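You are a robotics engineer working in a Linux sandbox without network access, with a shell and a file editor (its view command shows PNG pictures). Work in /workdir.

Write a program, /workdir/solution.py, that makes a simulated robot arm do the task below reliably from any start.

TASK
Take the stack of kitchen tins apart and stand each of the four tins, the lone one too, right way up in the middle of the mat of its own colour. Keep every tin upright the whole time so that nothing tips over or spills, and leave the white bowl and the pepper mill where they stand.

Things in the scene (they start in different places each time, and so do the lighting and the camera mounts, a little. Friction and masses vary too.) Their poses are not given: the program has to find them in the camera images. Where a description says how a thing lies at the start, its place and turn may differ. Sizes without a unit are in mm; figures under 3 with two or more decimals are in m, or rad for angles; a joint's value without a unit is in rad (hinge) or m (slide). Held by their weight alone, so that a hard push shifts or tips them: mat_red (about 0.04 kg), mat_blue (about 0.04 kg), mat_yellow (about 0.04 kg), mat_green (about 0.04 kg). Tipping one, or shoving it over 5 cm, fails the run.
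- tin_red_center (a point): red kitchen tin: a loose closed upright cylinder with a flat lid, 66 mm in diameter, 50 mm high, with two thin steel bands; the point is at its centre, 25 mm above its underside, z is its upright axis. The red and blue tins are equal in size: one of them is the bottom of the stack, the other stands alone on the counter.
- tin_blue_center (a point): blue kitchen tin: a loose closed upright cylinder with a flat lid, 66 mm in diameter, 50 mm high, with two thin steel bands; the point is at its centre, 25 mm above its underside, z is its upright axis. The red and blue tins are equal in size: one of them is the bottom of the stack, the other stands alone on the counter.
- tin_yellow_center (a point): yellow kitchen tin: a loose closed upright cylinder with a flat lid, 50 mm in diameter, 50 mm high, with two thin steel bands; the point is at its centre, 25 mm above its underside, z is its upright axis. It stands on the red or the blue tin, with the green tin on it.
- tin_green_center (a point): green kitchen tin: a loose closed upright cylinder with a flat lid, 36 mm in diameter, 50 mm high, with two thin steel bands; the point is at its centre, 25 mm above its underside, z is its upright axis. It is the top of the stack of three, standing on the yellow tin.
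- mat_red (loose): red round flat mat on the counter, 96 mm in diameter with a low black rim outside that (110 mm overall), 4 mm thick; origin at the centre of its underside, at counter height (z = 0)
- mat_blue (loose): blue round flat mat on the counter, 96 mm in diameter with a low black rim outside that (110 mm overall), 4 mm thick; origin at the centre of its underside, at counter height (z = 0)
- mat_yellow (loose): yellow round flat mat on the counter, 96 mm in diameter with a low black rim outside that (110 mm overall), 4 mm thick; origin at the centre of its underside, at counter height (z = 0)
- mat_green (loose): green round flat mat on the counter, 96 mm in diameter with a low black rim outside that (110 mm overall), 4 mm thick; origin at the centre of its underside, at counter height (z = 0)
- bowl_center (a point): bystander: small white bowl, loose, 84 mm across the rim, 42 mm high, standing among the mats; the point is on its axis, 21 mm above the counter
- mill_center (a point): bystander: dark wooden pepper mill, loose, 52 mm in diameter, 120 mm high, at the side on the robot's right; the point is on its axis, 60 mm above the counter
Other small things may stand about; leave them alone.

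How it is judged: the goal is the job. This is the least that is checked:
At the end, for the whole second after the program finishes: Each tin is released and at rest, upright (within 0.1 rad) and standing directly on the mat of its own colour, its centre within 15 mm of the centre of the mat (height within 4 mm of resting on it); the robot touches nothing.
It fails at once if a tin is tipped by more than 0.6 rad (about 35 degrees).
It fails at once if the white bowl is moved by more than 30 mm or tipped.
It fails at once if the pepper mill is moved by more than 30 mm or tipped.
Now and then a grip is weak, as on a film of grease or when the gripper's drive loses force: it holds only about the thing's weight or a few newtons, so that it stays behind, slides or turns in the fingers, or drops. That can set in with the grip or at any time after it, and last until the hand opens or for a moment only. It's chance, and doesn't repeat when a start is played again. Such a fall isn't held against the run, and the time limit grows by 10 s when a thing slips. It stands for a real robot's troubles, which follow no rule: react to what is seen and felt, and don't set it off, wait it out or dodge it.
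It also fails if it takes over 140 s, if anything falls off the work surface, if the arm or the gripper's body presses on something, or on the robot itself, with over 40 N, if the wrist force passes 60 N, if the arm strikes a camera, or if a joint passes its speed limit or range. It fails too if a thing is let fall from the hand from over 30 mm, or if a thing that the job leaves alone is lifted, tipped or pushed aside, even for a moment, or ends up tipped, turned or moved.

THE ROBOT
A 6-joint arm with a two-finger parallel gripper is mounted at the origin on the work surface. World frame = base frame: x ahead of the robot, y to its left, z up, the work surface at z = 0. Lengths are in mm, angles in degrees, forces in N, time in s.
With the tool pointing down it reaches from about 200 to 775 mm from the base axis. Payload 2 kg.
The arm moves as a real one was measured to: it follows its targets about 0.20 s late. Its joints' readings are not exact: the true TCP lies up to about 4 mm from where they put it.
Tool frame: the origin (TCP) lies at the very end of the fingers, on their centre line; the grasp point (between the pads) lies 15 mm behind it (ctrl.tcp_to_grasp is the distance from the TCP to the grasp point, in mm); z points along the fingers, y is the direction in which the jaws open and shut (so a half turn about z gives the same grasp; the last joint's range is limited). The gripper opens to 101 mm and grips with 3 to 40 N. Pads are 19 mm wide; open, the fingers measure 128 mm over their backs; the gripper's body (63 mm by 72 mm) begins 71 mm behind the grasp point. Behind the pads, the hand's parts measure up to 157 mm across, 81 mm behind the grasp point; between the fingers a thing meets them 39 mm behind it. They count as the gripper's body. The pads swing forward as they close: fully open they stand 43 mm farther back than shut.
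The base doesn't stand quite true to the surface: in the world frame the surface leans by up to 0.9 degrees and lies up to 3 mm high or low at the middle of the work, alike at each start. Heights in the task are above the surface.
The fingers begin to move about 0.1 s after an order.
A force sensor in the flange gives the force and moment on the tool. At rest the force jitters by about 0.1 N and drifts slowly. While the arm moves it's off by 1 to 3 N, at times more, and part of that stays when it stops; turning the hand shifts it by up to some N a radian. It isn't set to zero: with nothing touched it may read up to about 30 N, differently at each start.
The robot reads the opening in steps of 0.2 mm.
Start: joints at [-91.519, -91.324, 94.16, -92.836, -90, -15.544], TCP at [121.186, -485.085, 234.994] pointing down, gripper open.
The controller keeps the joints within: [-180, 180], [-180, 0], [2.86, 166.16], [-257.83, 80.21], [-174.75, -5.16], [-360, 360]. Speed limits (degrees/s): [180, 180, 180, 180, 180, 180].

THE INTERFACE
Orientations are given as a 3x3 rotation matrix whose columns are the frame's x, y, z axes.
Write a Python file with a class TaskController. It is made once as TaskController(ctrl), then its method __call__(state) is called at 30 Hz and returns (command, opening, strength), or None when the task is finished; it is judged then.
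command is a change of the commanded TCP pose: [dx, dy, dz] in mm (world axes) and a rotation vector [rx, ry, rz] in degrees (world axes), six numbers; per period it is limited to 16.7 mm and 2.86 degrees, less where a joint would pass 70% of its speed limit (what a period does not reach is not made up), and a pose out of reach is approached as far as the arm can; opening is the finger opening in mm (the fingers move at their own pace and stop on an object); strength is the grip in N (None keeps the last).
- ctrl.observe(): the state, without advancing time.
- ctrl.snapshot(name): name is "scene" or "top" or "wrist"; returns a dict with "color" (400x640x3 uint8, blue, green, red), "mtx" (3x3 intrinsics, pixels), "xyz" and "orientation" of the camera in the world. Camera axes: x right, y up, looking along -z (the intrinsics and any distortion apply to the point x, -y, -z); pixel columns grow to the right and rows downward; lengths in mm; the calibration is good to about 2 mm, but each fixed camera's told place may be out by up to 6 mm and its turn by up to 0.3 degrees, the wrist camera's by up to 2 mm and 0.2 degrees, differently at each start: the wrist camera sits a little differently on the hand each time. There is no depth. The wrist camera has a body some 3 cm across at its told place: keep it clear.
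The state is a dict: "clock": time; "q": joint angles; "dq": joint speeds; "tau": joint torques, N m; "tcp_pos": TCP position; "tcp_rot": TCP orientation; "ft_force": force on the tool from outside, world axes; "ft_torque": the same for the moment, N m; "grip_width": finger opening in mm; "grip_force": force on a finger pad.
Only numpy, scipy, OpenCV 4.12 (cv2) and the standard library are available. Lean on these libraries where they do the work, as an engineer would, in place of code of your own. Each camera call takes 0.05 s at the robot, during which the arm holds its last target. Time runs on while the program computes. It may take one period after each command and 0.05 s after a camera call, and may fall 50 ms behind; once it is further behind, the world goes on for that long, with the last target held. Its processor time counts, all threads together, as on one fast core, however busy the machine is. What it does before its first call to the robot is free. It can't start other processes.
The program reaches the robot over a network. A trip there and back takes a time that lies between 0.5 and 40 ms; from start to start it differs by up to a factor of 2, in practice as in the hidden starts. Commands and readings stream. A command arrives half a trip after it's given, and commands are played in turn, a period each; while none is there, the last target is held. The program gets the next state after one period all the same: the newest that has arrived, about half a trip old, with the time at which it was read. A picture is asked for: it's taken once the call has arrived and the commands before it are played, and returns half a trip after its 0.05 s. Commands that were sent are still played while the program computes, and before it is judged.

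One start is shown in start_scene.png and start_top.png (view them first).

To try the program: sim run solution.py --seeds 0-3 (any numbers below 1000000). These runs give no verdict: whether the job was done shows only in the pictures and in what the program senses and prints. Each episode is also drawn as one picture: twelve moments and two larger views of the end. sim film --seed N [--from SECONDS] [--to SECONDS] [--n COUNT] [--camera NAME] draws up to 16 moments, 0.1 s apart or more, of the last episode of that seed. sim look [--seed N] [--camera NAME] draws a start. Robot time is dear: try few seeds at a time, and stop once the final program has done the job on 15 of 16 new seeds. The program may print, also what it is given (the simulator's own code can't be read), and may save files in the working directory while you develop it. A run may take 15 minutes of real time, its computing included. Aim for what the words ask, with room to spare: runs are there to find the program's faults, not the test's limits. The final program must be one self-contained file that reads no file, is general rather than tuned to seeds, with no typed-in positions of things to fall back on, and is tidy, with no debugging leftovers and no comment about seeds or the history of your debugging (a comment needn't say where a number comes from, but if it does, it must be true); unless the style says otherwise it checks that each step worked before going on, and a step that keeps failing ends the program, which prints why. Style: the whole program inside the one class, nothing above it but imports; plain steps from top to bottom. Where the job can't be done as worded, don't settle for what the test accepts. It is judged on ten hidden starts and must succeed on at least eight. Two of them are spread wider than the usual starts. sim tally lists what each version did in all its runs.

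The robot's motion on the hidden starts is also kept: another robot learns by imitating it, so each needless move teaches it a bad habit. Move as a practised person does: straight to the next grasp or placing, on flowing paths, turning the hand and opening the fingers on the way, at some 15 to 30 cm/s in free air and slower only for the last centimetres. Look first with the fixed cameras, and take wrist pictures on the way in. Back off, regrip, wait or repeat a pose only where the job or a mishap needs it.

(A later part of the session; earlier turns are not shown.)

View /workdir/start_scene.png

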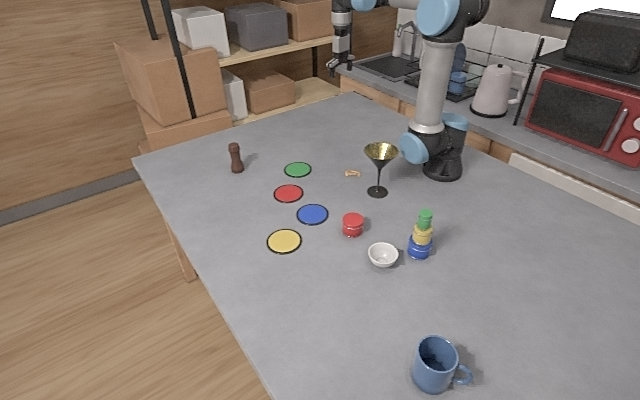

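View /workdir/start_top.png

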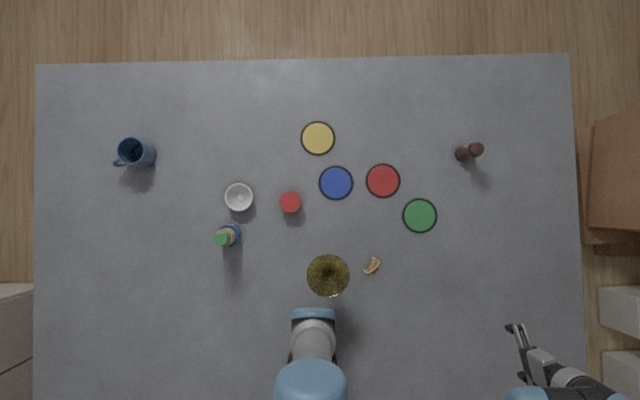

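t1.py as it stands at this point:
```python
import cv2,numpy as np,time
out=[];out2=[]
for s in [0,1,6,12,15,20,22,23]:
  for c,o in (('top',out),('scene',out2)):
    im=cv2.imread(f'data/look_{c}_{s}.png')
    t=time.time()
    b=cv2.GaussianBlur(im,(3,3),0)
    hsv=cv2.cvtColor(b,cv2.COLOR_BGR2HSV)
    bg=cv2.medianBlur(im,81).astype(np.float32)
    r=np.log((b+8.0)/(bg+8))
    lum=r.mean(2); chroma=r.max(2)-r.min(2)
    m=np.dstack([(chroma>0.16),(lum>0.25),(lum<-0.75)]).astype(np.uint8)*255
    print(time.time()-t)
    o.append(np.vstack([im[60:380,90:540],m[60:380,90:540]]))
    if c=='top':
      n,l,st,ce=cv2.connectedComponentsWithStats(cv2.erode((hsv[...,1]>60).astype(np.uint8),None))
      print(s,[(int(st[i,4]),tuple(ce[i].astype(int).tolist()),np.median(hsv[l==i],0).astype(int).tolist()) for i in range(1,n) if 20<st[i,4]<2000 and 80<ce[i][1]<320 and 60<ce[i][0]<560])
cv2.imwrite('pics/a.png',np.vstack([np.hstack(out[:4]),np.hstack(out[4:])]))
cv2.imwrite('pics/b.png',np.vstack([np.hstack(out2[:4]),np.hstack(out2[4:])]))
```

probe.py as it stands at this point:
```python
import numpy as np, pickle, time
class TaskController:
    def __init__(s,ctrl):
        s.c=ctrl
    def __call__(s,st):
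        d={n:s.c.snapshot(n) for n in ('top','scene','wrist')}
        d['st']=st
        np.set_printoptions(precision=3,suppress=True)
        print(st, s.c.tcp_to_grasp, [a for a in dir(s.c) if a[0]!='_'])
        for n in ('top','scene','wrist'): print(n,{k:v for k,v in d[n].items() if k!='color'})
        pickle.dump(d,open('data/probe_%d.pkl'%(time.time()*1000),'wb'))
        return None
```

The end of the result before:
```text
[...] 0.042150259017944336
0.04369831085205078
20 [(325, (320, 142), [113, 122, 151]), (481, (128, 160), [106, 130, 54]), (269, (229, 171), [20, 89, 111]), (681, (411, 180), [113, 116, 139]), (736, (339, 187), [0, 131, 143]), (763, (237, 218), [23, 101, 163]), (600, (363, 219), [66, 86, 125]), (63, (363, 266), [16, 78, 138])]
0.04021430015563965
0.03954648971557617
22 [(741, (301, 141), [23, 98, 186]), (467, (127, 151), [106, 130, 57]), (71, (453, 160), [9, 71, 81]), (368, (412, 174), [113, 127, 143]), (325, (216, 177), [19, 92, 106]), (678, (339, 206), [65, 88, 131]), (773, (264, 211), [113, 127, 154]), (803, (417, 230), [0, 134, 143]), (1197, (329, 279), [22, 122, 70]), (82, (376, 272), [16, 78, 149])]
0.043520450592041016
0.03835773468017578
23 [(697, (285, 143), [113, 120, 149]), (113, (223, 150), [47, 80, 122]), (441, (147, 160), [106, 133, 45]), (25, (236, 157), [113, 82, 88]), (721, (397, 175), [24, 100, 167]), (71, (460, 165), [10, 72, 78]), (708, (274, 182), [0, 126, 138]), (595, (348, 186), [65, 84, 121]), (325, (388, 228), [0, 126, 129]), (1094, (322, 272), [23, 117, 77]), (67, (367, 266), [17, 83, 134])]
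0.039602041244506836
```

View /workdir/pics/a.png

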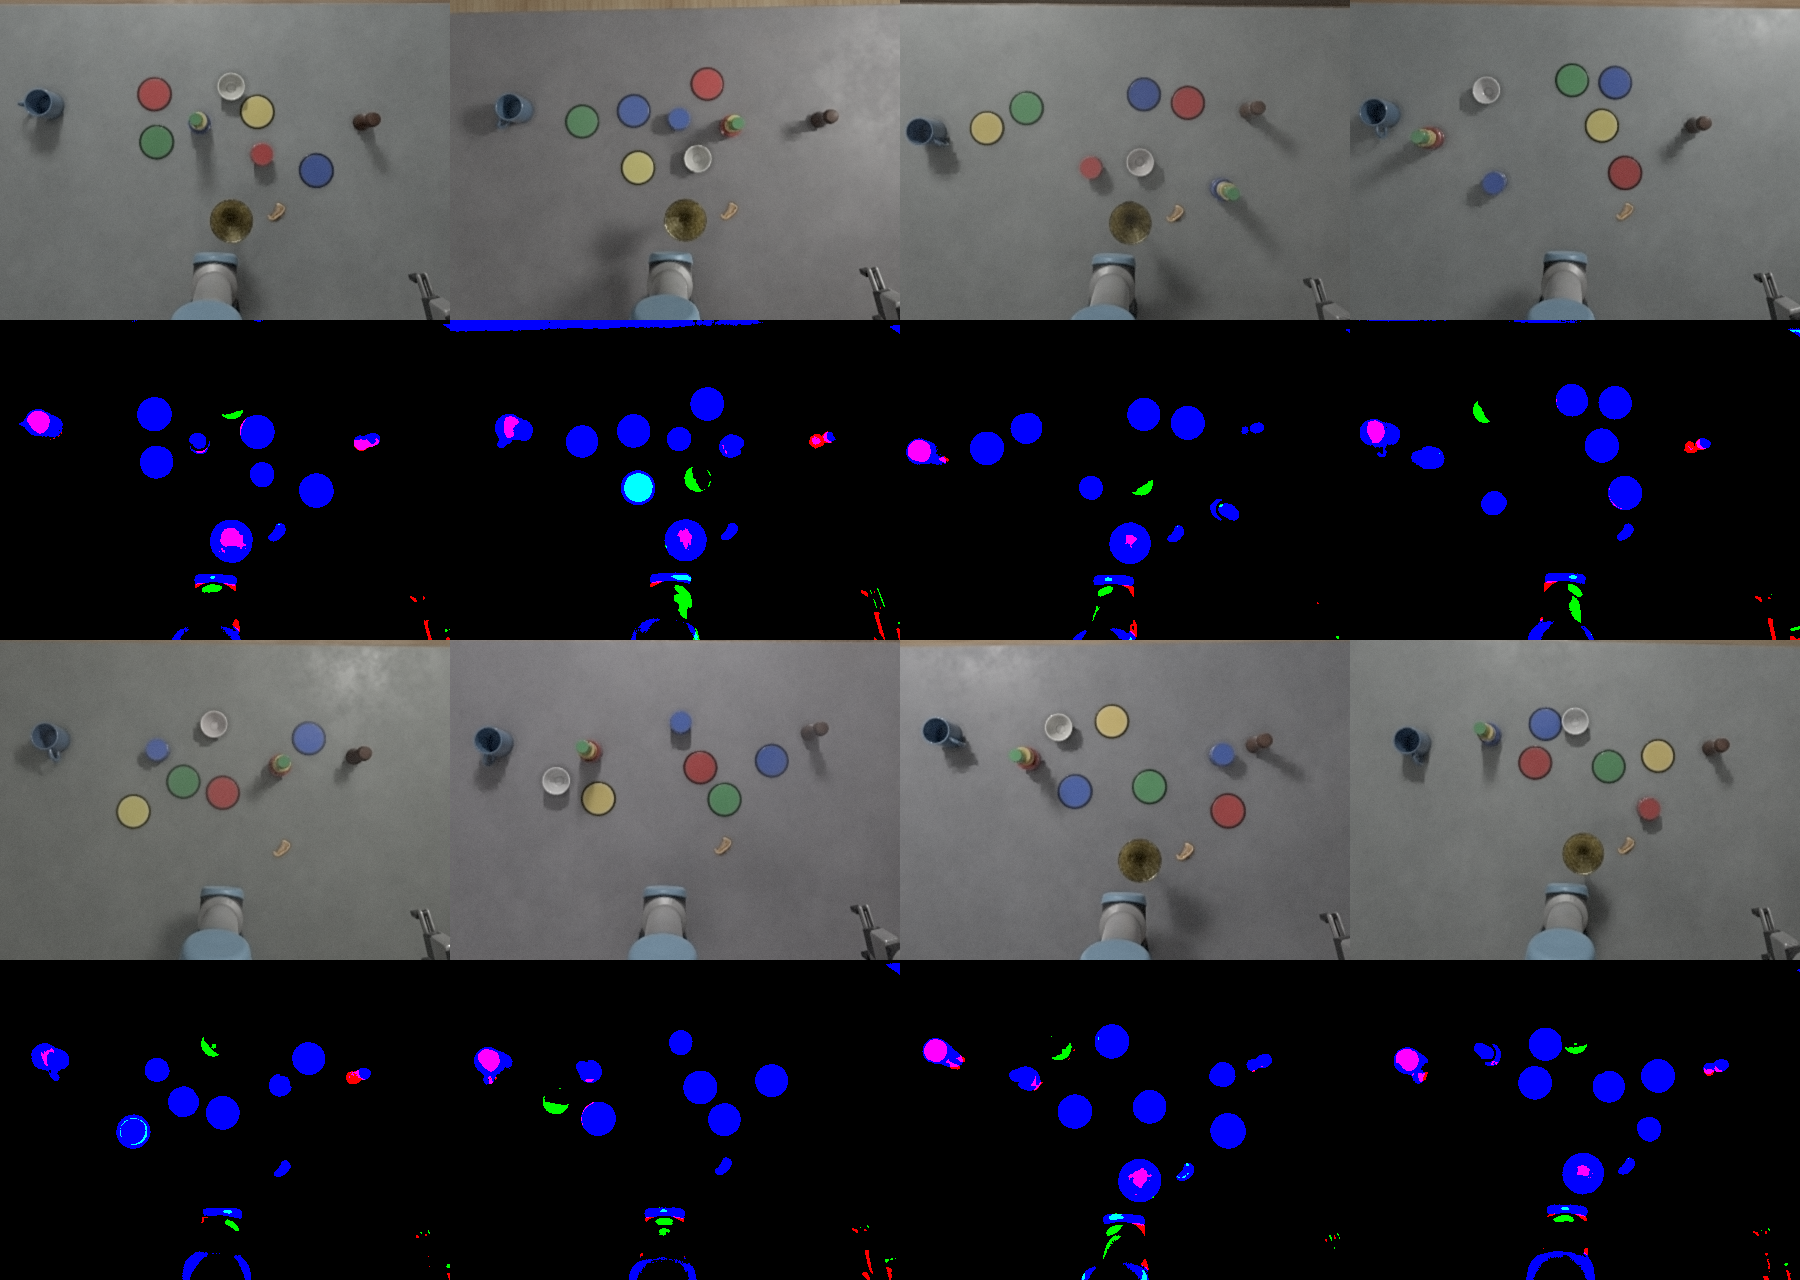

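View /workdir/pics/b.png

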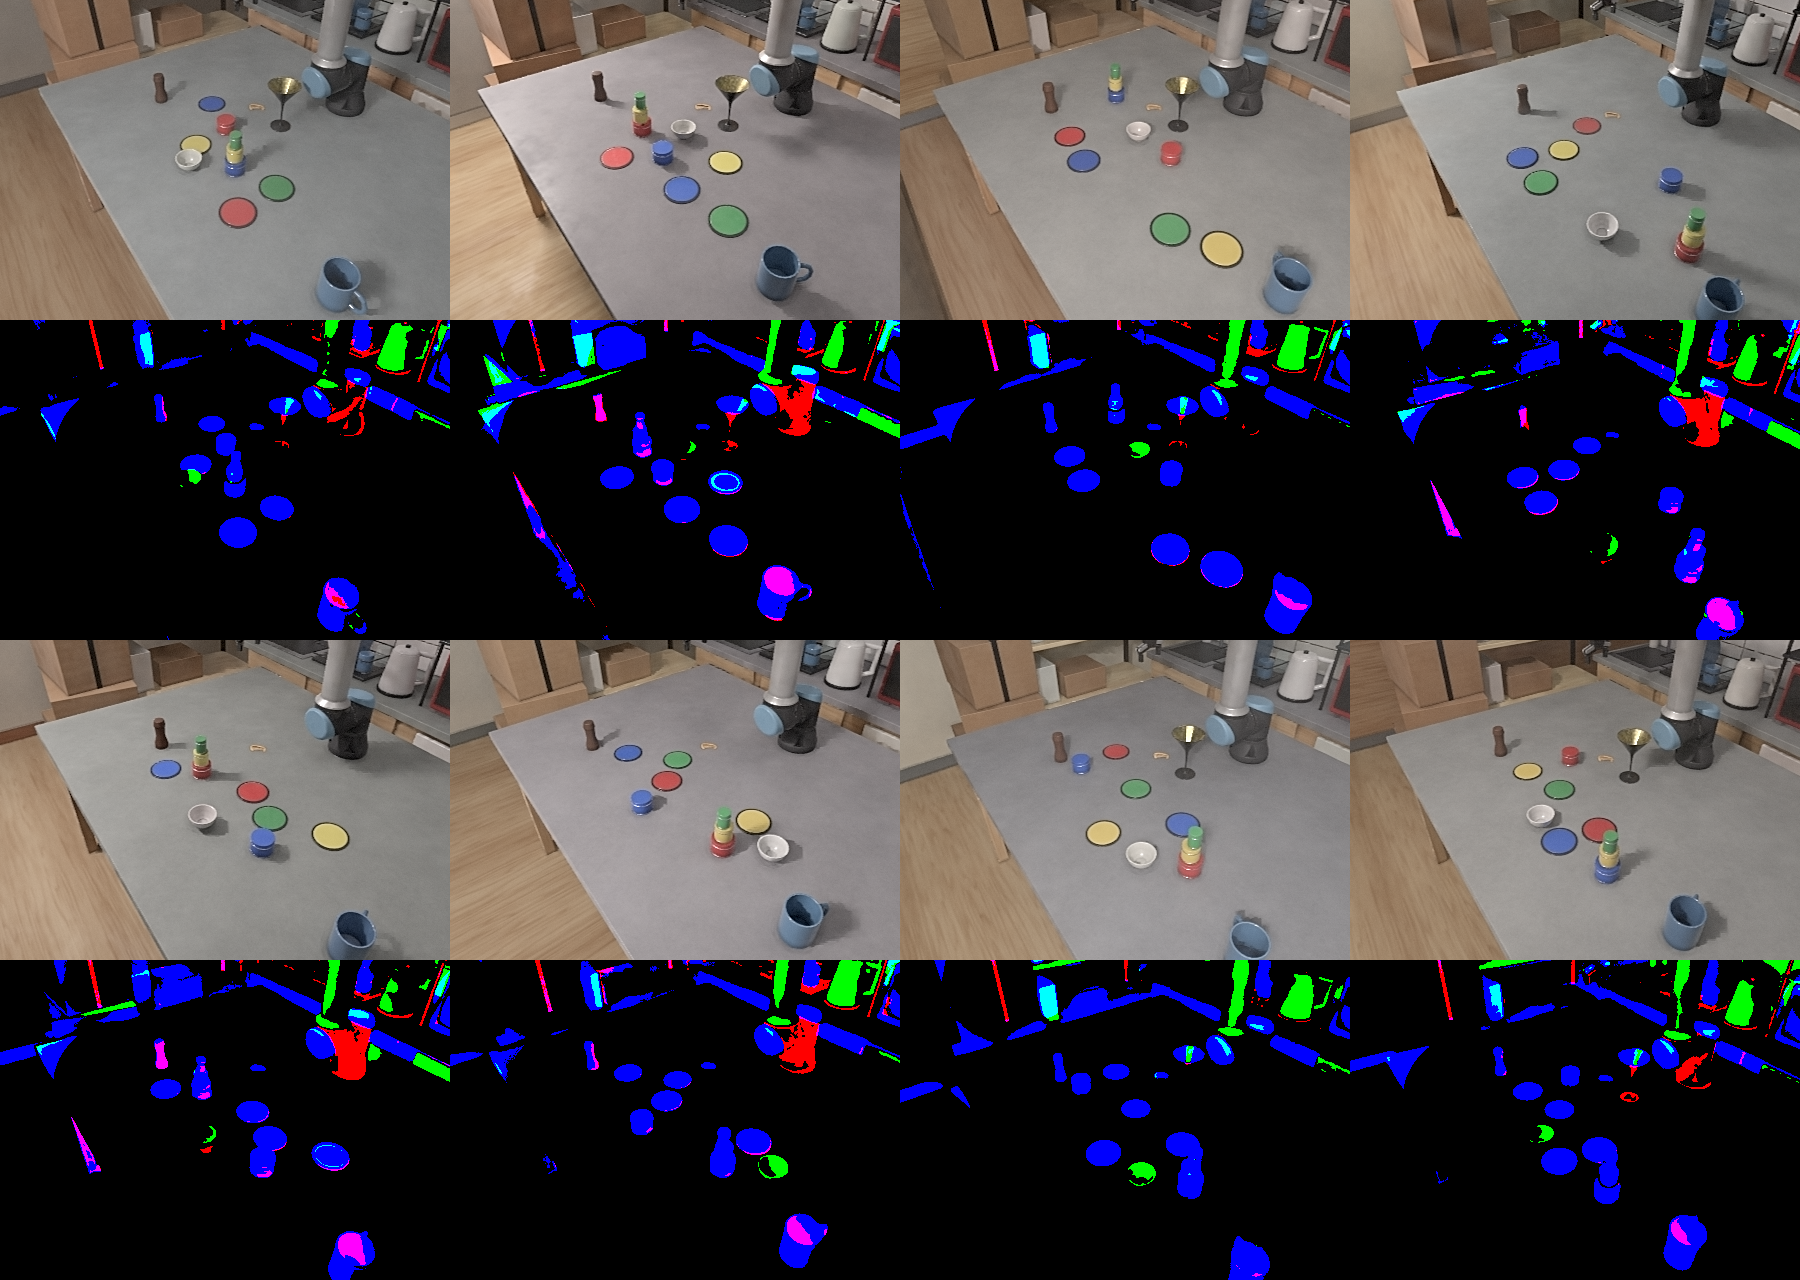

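```bash
cd /workdir; for s in $(seq 24 47); do for c in top scene; do f=$(sim look --seed $s --camera $c | awk '{print $2}'); mv $f data/look_${c}_$s.png; done; done
cat > t1.py <<'E'
import cv2,numpy as np,time
out=[]
for s in range(48):
    im=cv2.imread(f'data/look_top_{s}.png')
    b=cv2.GaussianBlur(im,(5,5),0)
    bg=cv2.medianBlur(im,81).astype(np.float32)
    r=np.log((b+8.0)/(bg+8))
    lum=r.mean(2); chroma=r.max(2)-r.min(2)
    m=np.dstack([(chroma>0.08),(lum>0.25),(lum<-0.9)]).astype(np.uint8)*255
    g=im.min(2).astype(np.float32)
    R=396*41/1200
    a=np.linspace(0,2*np.pi,24,endpoint=False)
    sc=np.zeros_like(g)
    sh=lambda d,t: cv2.warpAffine(g,np.float32([[1,0,-d*np.cos(t)],[0,1,-d*np.sin(t)]]),(640,400),borderMode=cv2.BORDER_REPLICATE)
    for t in a: sc+=np.clip(sh(R-0.7,t)-sh(R+2.5,t),-20,20)/24
    sc[cv2.blur((chroma>0.2).astype(np.float32),(15,15))>0.2]=0
    _,v,_,p=cv2.minMaxLoc(sc); cv2.circle(sc,p,20,0,-1)
    print(s,round(v,1),round(sc.max(),1),end=' | ')
    o=cv2.addWeighted(im,0.7,m,0.5,0); cv2.circle(o,p,13,(0,255,255),1)
    out.append(cv2.resize(o[90:340,90:540],None,fx=.66,fy=.66))
cv2.imwrite('pics/a.png',np.vstack([np.hstack(out[i*6:i*6+6]) for i in range(8)]))
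E
python3 t1.py
```

View /workdir/pics/a.png

```text
0 20.0 10.3 | 1 20.0 14.5 | 2 20.0 11.0 | 3 19.7 10.5 | 4 20.0 11.2 | 5 20.0 10.8 | 6 20.0 10.7 | 7 20.0 11.0 | 8 20.0 11.1 | 9 20.0 10.5 | 10 20.0 10.7 | 11 19.9 10.3 | 12 20.0 11.1 | 13 20.0 9.8 | 14 20.0 10.4 | 15 20.0 11.7 | 16 20.0 9.8 | 17 20.0 10.2 | 18 20.0 10.5 | 19 20.0 9.9 | 20 20.0 11.0 | 21 20.0 10.1 | 22 20.0 11.5 | 23 20.0 10.1 | 24 20.0 10.0 | 25 20.0 10.8 | 26 20.0 11.0 | 27 20.0 10.1 | 28 20.0 11.5 | 29 20.0 10.1 | 30 20.0 11.0 | 31 20.0 11.8 | 32 20.0 9.7 | 33 20.0 10.1 | 34 20.0 10.8 | 35 20.0 10.3 | 36 20.0 10.4 | 37 20.0 9.6 | 38 20.0 11.2 | 39 20.0 10.2 | 40 20.0 10.8 | 41 20.0 9.8 | 42 19.7 11.5 | 43 20.0 10.5 | 44 20.0 11.5 | 45 20.0 10.9 | 46 20.0 11.5 | 47 20.0 11.3 |
```

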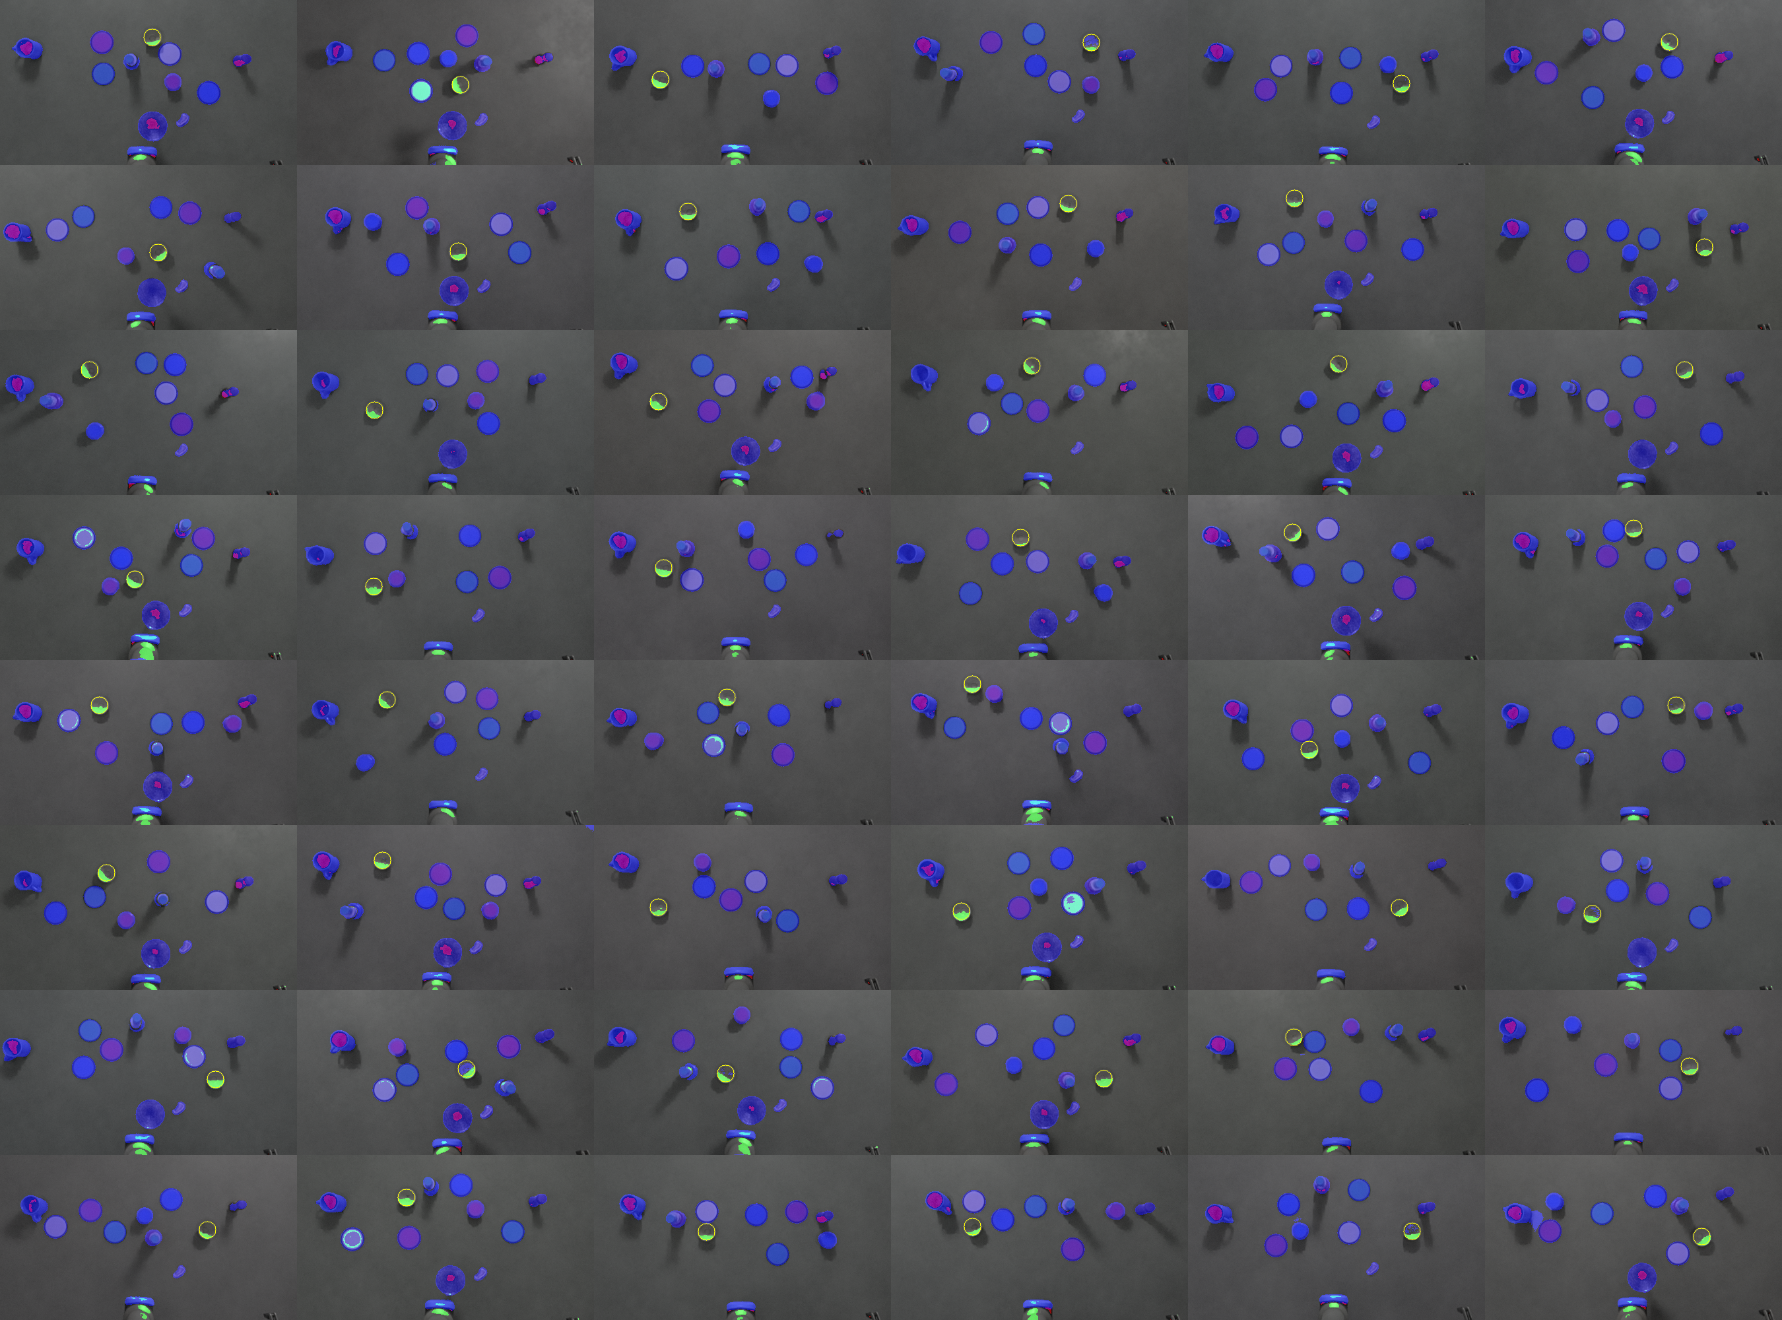

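```bash
cd /workdir; cat > probe.py <<'E'
import numpy as np, pickle, cv2
class TaskController:
    def __init__(s,ctrl):
        s.c=ctrl; s.g=s.run(); s.log=[]; s.shots=[]; s.w=101; s.tag=''
    def __call__(s,st):
        s.st=st; r=next(s.g,None); s.log.append(dict(st,cmd=s.p.copy(),w=s.w,tag=s.tag))
        if r is None: pickle.dump((s.log,s.shots),open('data/p2.pkl','wb'))
        return r
    def snap(s,tag): s.shots.append(dict(s.c.snapshot('wrist'),tag=tag,st=s.st))
    def to(s,p):
        d=p-s.p; s.p=p; return np.r_[d,0,0,0],s.w,20
    def mv(s,p,T,snaps=()):
        a=s.p.copy(); n=int(T*30)
        for i in range(1,n+1):
            u=i/n; yield s.to(a+(np.array(p)-a)*u*u*(3-2*u))
            if n-i in snaps: s.snap('moving')
    def wait(s,T):
        for i in range(int(T*30)): yield s.to(s.p)
    def pl(s,sh,px,z):
        K=sh['mtx']; d=sh['orientation']@np.array([(px[0]-K[0,2])/K[0,0],-(px[1]-K[1,2])/K[1,1],-1])
        return (sh['xyz']+d*(z-sh['xyz'][2])/d[2])[:2]
    def run(s):
        s.p=s.st['tcp_pos'].copy(); top=s.c.snapshot('top')
        st=s.pl(top,(286.5,180.3),150)
        jobs=[(st,100,36,s.pl(top,(245.7,202.3),4)),(st,50,50,s.pl(top,(346.7,171.5),4)),(s.pl(top,(351.5,214.5),50),0,66,s.pl(top,(405.7,230.3),4)*0+s.pl(top,(244,153.7),4))]
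        for xy,z,d,m in jobs:
            s.tag='go'; s.w=d+34
            yield from s.mv([*xy,max(z+100,160)],2.5,(10,3)); yield from s.wait(.5); s.snap('hover')
            yield from s.mv([*xy,z+12],1.2); yield from s.wait(.4); s.snap('at')
            s.tag='close'; s.w=0; yield from s.wait(1.2); s.snap('closed')
            s.tag='lift'; yield from s.mv([*xy,160],1); yield from s.wait(.5)
            yield from s.mv([*m,160],1.6);  yield from s.mv([*m,70],.8); yield from s.wait(.3); s.snap('overmat')
            s.tag='down'; yield from s.mv([*m,26],.7); yield from s.wait(.4)
            f0=s.st['ft_force'][2]; s.tag='creep'
            while s.st['ft_force'][2]-f0<4 and s.p[2]>5: yield s.to(s.p-[0,0,.4])
            s.tag='touch'; yield from s.wait(.5)
            s.tag='open'; s.w=d+20; yield from s.wait(.8); s.snap('released')
            yield from s.mv([*m,160],1); yield from s.wait(.3); s.snap('above')
E
sim run probe.py --seeds 0
python3 -c "
import pickle,cv2,numpy as np
L,S=pickle.load(open('data/p2.pkl','rb'))
ims=[cv2.putText(cv2.resize(s['color'],None,fx=.7,fy=.7),s['tag'],(5,20),0,.7,(255,255,255)) for s in S if s['tag']!='moving']+[cv2.resize(s['color'],None,fx=.7,fy=.7) for s in S[:2]]
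cv2.imwrite('pics/a.png',np.vstack([np.hstack(ims[i*4:i*4+4]) for i in range(len(ims)//4)]))
"; python3 -c "import matplotlib"
```

View /workdir/pics/a.png

```text
seed 0: ran (47.12 s)
  peaks (forces smoothed over 0.04 s; joint_speed as a share of its limit): {'wrist_N': 34.67, 'joint_speed': 0.33}
seed 0 drawn, picture: /workdir/pics/film_3_0.png
1 run
Traceback (most recent call last):
  File "<string>", line 1, in <module>
    import matplotlib
ModuleNotFoundError: No module named 'matplotlib'
```

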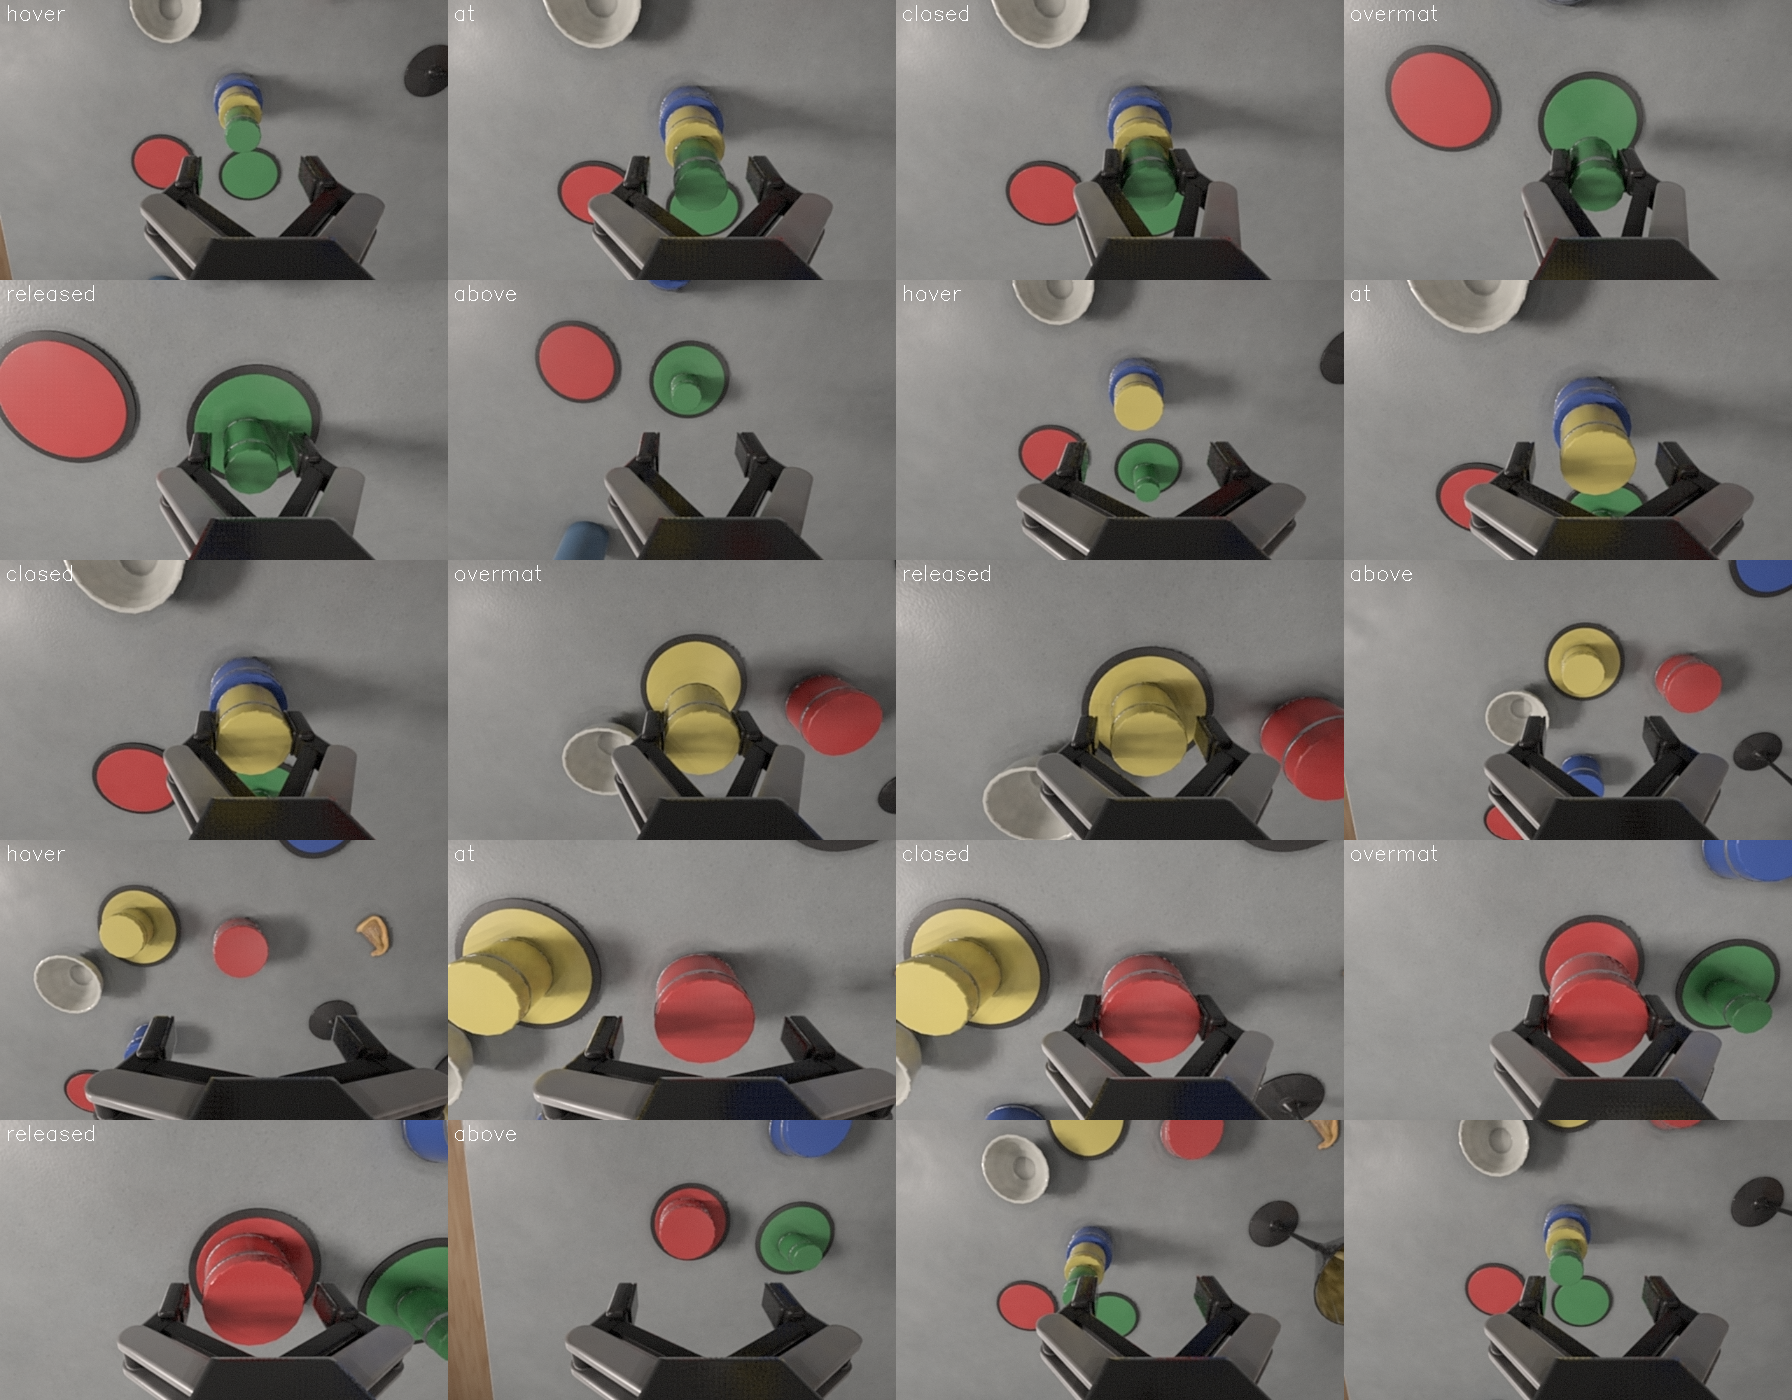

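```bash
cd /workdir; python3 -c "
import pickle,cv2,numpy as np,itertools
L,S=pickle.load(open('data/p2.pkl','rb'))
np.set_printoptions(precision=1,suppress=True,linewidth=200)
for t,g in itertools.groupby(L,lambda l:l['tag']):
  g=list(g)
  g={'go':g[20:70:12],'close':g[:30:2],'lift':g[::8],'down':g[::8],'creep':g[-8:],'touch':g[::2],'open':g[:20:2]}[t]
  print(t,'t',np.array([l['clock'] for l in g]))
  print('  z',np.array([l['tcp_pos'][2] for l in g]))
  if t in('creep','touch'):print('  cz',np.array([l['cmd'][2] for l in g]))
  print('  fz',np.array([l['ft_force'][2] for l in g]))
  if t in ('close','open','lift'):print('  w',np.array([l['grip_width'] for l in g]),'\n  gf',np.array([l['grip_force'] for l in g]))
"
cat > t2.py <<'E'
import pickle,cv2,numpy as np,time
from scipy.optimize import least_squares
L,S=pickle.load(open('data/p2.pkl','rb'))
np.set_printoptions(precision=1,suppress=True,linewidth=200)
H={'red':(0,8),'yellow':(25,8),'green':(64,20),'blue':(114,8)}
def pl(sh,px,z):
    K=sh['mtx']; d=np.c_[(px-K[:2,2])/K[0,0]*[1,-1],-np.ones(len(px))]@sh['orientation'].T
    return sh['xyz'][:2]+d[:,:2]*((z-sh['xyz'][2])/d[:,2:])
def res(sh,px,p,r,h):
    a=pl(sh,px,p[2])-p[:2]; d=pl(sh,px,p[2]+h)-p[:2]-a
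    t=np.clip(-(a*d).sum(1)/((d*d).sum(1)+1e-9),0,1)
    return np.linalg.norm(a+t[:,None]*d,axis=1)-r
def fit(sh,c,g,r,h):
    hsv=cv2.cvtColor(cv2.GaussianBlur(sh['color'],(3,3),0),cv2.COLOR_BGR2HSV).astype(int)
    m=((abs((hsv[...,0]-H[c][0]+90)%180-90)<=H[c][1])&(hsv[...,1]>75)&(hsv[...,2]>45)).astype(np.uint8)
    px=np.vstack(cv2.findContours(m,cv2.RETR_EXTERNAL,cv2.CHAIN_APPROX_NONE)[0])[:,0].astype(float)
    p=np.array(g,float)
    for gate in (12,4,2):
        q=px[abs(res(sh,px,p,r,h))<gate]
        if len(q)<10: return None
        p=least_squares(lambda p:res(sh,q,p,r,h),p,loss='cauchy',f_scale=gate/4).x
    return p,len(q),round(res(sh,q,p,r,h).std(),2)
for k,(c,z,r) in enumerate([('green',100,18),('yellow',50,25),('red',0,33)]):
    ss=S[8*k:8*k+8]
    for i,s in enumerate(ss):
        tp=s['st']['tcp_pos']
        g=[*ss[3]['st']['tcp_pos'][:2],z] if i<5 else (tp-[0,0,12] if i<7 else [*tp[:2],4])
        print(c,s['tag'],tp,'tin',fit(s,c,g,r,50),'mat',fit(s,c,[*ss[5]['st']['tcp_pos'][:2],4],48,0))
cv2.imwrite('pics/a.png',np.vstack([np.hstack([cv2.resize(S[i]['color'][70:330,220:440],None,fx=2,fy=2,interpolation=cv2.INTER_CUBIC) for i in r]) for r in ([2,6,7,10],[14,15,22,23])]))
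E
python3 t2.py
```

View /workdir/pics/a.png

```text
go t [0.7 1.1 1.5 1.9 2.4]
  z [231.9 225.6 217.4 209.8 202.7]
  fz [-7.8 -7.6 -7.2 -7.9 -8.3]
close t [4.9 5.  5.1 5.1 5.2 5.3 5.3 5.4 5.5 5.5 5.6 5.7 5.7 5.8 5.9]
  z [112.2 112.1 112.  112.  112.  112.  112.  112.2 112.2 112.2 112.2 112.2 112.2 112.2 112.2]
  fz [-7.6 -7.4 -7.8 -7.9 -7.7 -7.6  3.2 -5.2 -5.4 -5.4 -5.5 -5.4 -5.3 -5.2 -5.3]
  w [70.1 70.1 68.8 60.7 52.2 43.9 35.6 35.4 35.4 35.4 35.4 35.4 35.4 35.4 35.4] 
  gf [ 0.   0.   0.   0.   0.   0.  10.6 19.  19.  19.  19.  19.  19.  19.  19. ]
lift t [ 6.1  6.5  6.7  7.   7.3  7.5  7.8  8.1  8.3  8.6  8.9  9.1  9.4  9.7  9.9 10.2]
  z [112.2 113.3 124.5 142.2 156.2 159.6 159.9 159.9 159.9 159.9 159.9 159.9 159.9 147.8 110.4  77.5]
  fz [-5.3 -9.2 -9.5 -9.5 -9.7 -9.6 -9.8 -9.3 -8.2 -9.7 -9.5 -8.3 -9.  -7.6 -8.8 -8.9]
  w [35.4 35.4 35.4 35.4 35.4 35.4 35.4 35.4 35.4 35.4 35.4 35.4 35.4 35.4 35.4 35.4] 
  gf [19.  18.7 18.7 18.7 18.7 18.7 18.7 18.7 18.7 18.7 18.7 18.7 18.7 18.7 18.7 18.7]
down t [10.4 10.7 11.  11.3 11.5]
  z [71.  67.4 49.6 30.5 26.2]
  fz [-8.9 -7.7 -8.9 -8.8 -8.9]
creep t [12.5 12.5 12.6 12.6 12.6 12.7 12.7 12.7]
  z [17.2 16.8 16.4 16.  15.6 15.2 14.8 14.4]
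  cz [14.4 14.  13.6 13.2 12.8 12.4 12.  11.6]
  fz [-8.3 -8.6 -8.5 -8.5 -8.6 -8.3 -8.6 -8.4]
touch t [12.8 12.8 12.9 13.  13.  13.1 13.2 13.2]
  z [14.2 14.  13.9 13.9 13.8 13.8 13.8 13.8]
  cz [11.6 11.6 11.6 11.6 11.6 11.6 11.6 11.6]
  fz [ 1.7 11.3 18.7 22.6 24.4 25.4 26.  26.2]
open t [13.3 13.3 13.4 13.5 13.5 13.6 13.7 13.7 13.8 13.9]
  z [13.8 13.8 13.7 12.1 11.7 11.6 11.6 11.6 11.6 11.6]
  fz [26.4 26.4 -5.6 -7.4 -7.1 -7.4 -7.4 -7.4 -7.5 -7.5]
  w [35.4 35.4 36.6 44.5 53.  56.  56.  56.  56.  56. ] 
  gf [21.7 21.7  0.   0.   0.   0.   0.   0.   0.   0. ]
go t [16.2 16.6 17.  17.4 17.8]
  z [160. 160. 160. 160. 160.]
  fz [-8.  -7.9 -8.  -8.  -7.5]
close t [20.3 20.4 20.5 20.6 20.6 20.7 20.8 20.8 20.9 21.  21.  21.1 21.2 21.2 21.3]
  z [62.2 62.1 62.  62.  62.  62.  62.  62.2 62.2 62.2 62.2 62.2 62.2 62.2 62.2]
  fz [-7.5 -7.6 -7.8 -7.8 -7.8 -7.5  7.6 -5.1 -5.2 -5.2 -5.2 -5.2 -5.3 -5.3 -5.3]
  w [84.  84.  82.8 74.9 66.4 57.8 49.5 49.5 49.5 49.5 49.5 49.5 49.5 49.5 49.5] 
  gf [ 0.   0.   0.   0.   0.   0.  12.6 20.8 20.8 20.8 20.8 20.8 20.8 20.8 20.8]
lift t [21.6 21.9 22.2 22.4 22.7 23.  23.2 23.5 23.8 24.  24.3 24.6 24.8 25.1 25.4 25.6]
  z [ 62.2  64.7  87.6 123.7 152.2 159.2 159.8 159.8 159.9 159.8 159.8 159.8 159.7 147.7 110.2  77.3]
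  fz [ -5.1 -10.4 -11.  -10.   -9.4 -10.1 -10.   -9.6  -9.2 -10.3  -9.8  -8.9 -10.4  -9.2  -9.   -9.7]
  w [49.5 49.3 49.3 49.3 49.3 49.3 49.3 49.3 49.3 49.3 49.3 49.3 49.3 49.3 49.3 49.3] 
  gf [20.8 20.4 20.4 20.4 20.4 20.4 20.4 20.4 20.4 20.4 20.4 20.4 20.4 20.4 20.4 20.4]
down t [25.8 26.1 26.4 26.7 26.9]
  z [70.9 67.4 49.5 30.4 26.1]
  fz [-9.3 -9.1 -9.1 -9.6 -9.5]
creep t [27.5 27.6 27.6 27.6 27.6 27.7 27.7 27.8]
  z [21.9 21.5 21.1 20.7 20.3 19.9 19.5 19.1]
  cz [19.2 18.8 18.4 18.  17.6 17.2 16.8 16.4]
  fz [-8.9 -9.3 -9.  -9.2 -9.4 -9.9 -9.6 -9.2]
touch t [27.8 27.9 27.9 28.  28.1 28.1 28.2 28.2]
  z [18.7 18.5 18.4 18.4 18.3 18.3 18.3 18.3]
  cz [16.4 16.4 16.4 16.4 16.4 16.4 16.4 16.4]
  fz [-2.9  4.1 10.  13.  14.8 15.5 15.7 15.8]
open t [28.3 28.4 28.4 28.5 28.6 28.6 28.7 28.8 28.8 28.9]
  z [18.3 18.3 18.2 16.8 16.5 16.4 16.4 16.4 16.4 16.4]
  fz [16.1 16.1 -6.  -7.5 -7.4 -7.5 -7.5 -7.6 -7.5 -7.4]
  w [49.5 49.5 50.5 58.7 67.2 69.9 69.9 69.9 69.9 69.9] 
  gf [22.3 22.3  0.   0.   0.   0.   0.   0.   0.   0. ]
go t [31.2 31.6 32.  32.4 32.9]
  z [160.  160.1 160.1 160.1 160.1]
  fz [-7.7 -7.8 -7.9 -7.6 -7.8]
close t [35.3 35.4 35.5 35.6 35.6 35.7 35.8 35.8 35.9 36.  36.  36.1 36.2 36.2 36.3]
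  z [12.3 12.1 12.1 12.  12.  12.  12.  12.2 12.2 12.2 12.2 12.2 12.2 12.2 12.2]
  fz [-7.1 -7.5 -7.3 -7.3 -7.3 -7.5 -7.4 -2.7 -4.1 -3.9 -3.9 -3.9 -3.9 -3.8 -3.8]
  w [100.  100.   99.2  94.6  88.4  80.7  71.8  65.3  65.3  65.3  65.3  65.3  65.3  65.3  65.3] 
  gf [ 0.   0.   0.   0.   0.   0.   0.  22.8 22.7 22.7 22.7 22.7 22.7 22.7 22.7]
lift t [36.6 36.9 37.2 37.4 37.7 38.  38.2 38.5 38.8 39.  39.3 39.6 39.8 40.1 40.4 40.6]
  z [ 12.2  16.1  50.6 105.1 148.2 158.9 159.7 159.7 159.9 160.1 160.3 160.1 159.7 147.6 110.2  77.1]
  fz [ -4.  -12.1 -11.2 -11.5 -10.1 -11.2 -11.  -10.3 -10.5 -11.2 -11.  -10.8 -10.6  -9.6  -9.7 -10. ]
  w [65.3 65.3 65.3 65.3 65.3 65.3 65.3 65.3 65.3 65.3 65.3 65.3 65.3 65.3 65.3 65.3] 
  gf [22.7 24.  24.  24.  24.  24.  24.  24.  24.  24.  24.  24.  24.  24.  24.  24. ]
down t [40.8 41.2 41.4 41.7 42. ]
  z [70.7 67.2 49.4 30.3 26. ]
  fz [-10.4  -9.9 -10.6 -10.9 -10.3]
creep t [42.8 42.8 42.9 42.9 42.9 43.  43.  43. ]
  z [18.6 18.2 17.8 17.4 17.  16.6 16.2 15.8]
  cz [16.  15.6 15.2 14.8 14.4 14.  13.6 13.2]
  fz [-10.1  -9.6  -9.7 -10.5 -10.3 -10.2 -10.2 -10. ]
touch t [43.1 43.1 43.2 43.3 43.3 43.4 43.5 43.5]
  z [15.5 15.4 15.3 15.3 15.2 15.2 15.2 15.2]
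  cz [13.2 13.2 13.2 13.2 13.2 13.2 13.2 13.2]
  fz [-4.4  4.4  9.2 12.2 13.2 13.7 14.3 14.3]
open t [43.6 43.6 43.7 43.8 43.8 43.9 44.  44.  44.1 44.2]
  z [15.2 15.2 15.1 13.6 13.3 13.2 13.2 13.2 13.2 13.2]
  fz [14.5 14.7 -6.2 -6.9 -7.4 -7.5 -7.5 -7.4 -7.5 -7.4]
  w [65.3 65.3 66.6 74.7 82.8 85.9 85.9 85.9 85.9 85.9] 
  gf [25.5 25.6  0.   0.   0.   0.   0.   0.   0.   0. ]
green moving [510.1 -21.5 204.8] tin (array([557.3,  58.6, 118.2]), 87, np.float64(0.84)) mat (array([497.1, 197.6, -16.4]), 96, np.float64(0.56))
green moving [546.4  23.7 201.6] tin (array([555.2,  77.7,  59.2]), 88, np.float64(1.07)) mat (array([497.8, 192. , -12.7]), 169, np.float64(0.59))
green hover [564.3  45.8 200. ] tin (array([554.8,  68.3,  63.6]), 95, np.float64(0.95)) mat (array([497.7, 190.7, -12.5]), 176, np.float64(0.55))
green at [564.4  45.9 112.2] tin (array([559. ,  56.3, 114.5]), 235, np.float64(0.99)) mat (array([498.5, 187.6,  -6.3]), 142, np.float64(0.73))
green closed [564.6  45.9 112.2] tin (array([554. ,  66.3,  90.7]), 163, np.float64(0.95)) mat (array([519.2, 162.3,  26.5]), 96, np.float64(1.09))
green overmat [511.3 181.5  71. ] tin (array([504. , 196.8,  44.9]), 192, np.float64(0.66)) mat (array([504.5, 185.2,  -5.8]), 297, np.float64(0.67))
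green released [511.4 181.5  11.6] tin (array([529. , 146. ,  51.9]), 304, np.float64(1.09)) mat (array([504.7, 184. ,  -1.3]), 303, np.float64(0.58))
green above [511.5 181.5 158.7] tin (array([533.8, 131.2, 151.1]), 226, np.float64(0.54)) mat (array([504.3, 186.3, -11.7]), 256, np.float64(0.58))
yellow moving [557.9  62.8 160. ] tin (array([561.7,  50.8,  41.3]), 168, np.float64(1.04)) mat None
yellow moving [562.2  51.5 160. ] tin (array([559.8,  54.2,  34.9]), 169, np.float64(0.79)) mat None
yellow hover [564.4  45.9 160. ] tin (array([559.6,  54.3,  35.4]), 173, np.float64(0.77)) mat None
yellow at [564.4  45.9  62.2] tin (array([560.2,  52.8,  43.3]), 338, np.float64(0.69)) mat None
yellow closed [564.6  45.9  62.2] tin (array([560.9,  52.9,  43.6]), 333, np.float64(0.86)) mat None
yellow overmat [ 605.6 -133.8   70.9] tin (array([ 604.2, -132.7,   58.7]), 259, np.float64(0.69)) mat (array([ 602.5, -134.1,   15.2]), 285, np.float64(0.34))
yellow released [ 605.8 -133.9   16.4] tin (array([ 619. , -163.2,   43.4]), 268, np.float64(0.96)) mat (array([ 602.1, -133.7,   12.1]), 354, np.float64(0.63))
yellow above [ 605.9 -133.9  158.8] tin (array([ 623.7, -174.8,  119.7]), 226, np.float64(0.38)) mat (array([ 602.9, -134.5,   20.3]), 294, np.float64(0.35))
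red moving [ 487.3 -141.3  160.1] tin (array([ 465.3, -138.5,   -7.6]), 238, np.float64(0.81)) mat (array([ 492.3, -259.7,  334.2]), 386, np.float64(0.0))
red moving [ 476.1 -142.   160. ] tin (array([ 465.7, -137.6,   -9. ]), 223, np.float64(0.83)) mat (array([641.6, 176.4,  21.8]), 87, np.float64(0.5))
red hover [ 470.5 -142.3  160. ] tin (array([ 465.9, -137.9,   -8. ]), 204, np.float64(0.82)) mat (array([641.5, 176.7,  21.6]), 98, np.float64(0.42))
red at [ 470.5 -142.3   12.3] tin (array([ 465.9, -138.4,   -3.2]), 427, np.float64(0.52)) mat None
red closed [ 470.7 -142.4   12.2] tin (array([ 467.5, -137.9,   -3.5]), 414, np.float64(0.84)) mat None
red overmat [663.6 187.6  70.7] tin (array([662.5, 188. ,  59.2]), 382, np.float64(0.97)) mat (array([657.6, 187.9,  11.9]), 258, np.float64(0.42))
red released [663.9 187.6  13.2] tin (array([669.5, 173.1,  20.9]), 322, np.float64(1.12)) mat (array([657.4, 188.1,   9.6]), 316, np.float64(0.28))
red above [664.  187.6 158.8] tin (array([670.5, 169.1,  51.6]), 211, np.float64(0.98)) mat (array([658.3, 187.5,  18.2]), 280, np.float64(0.81))
```

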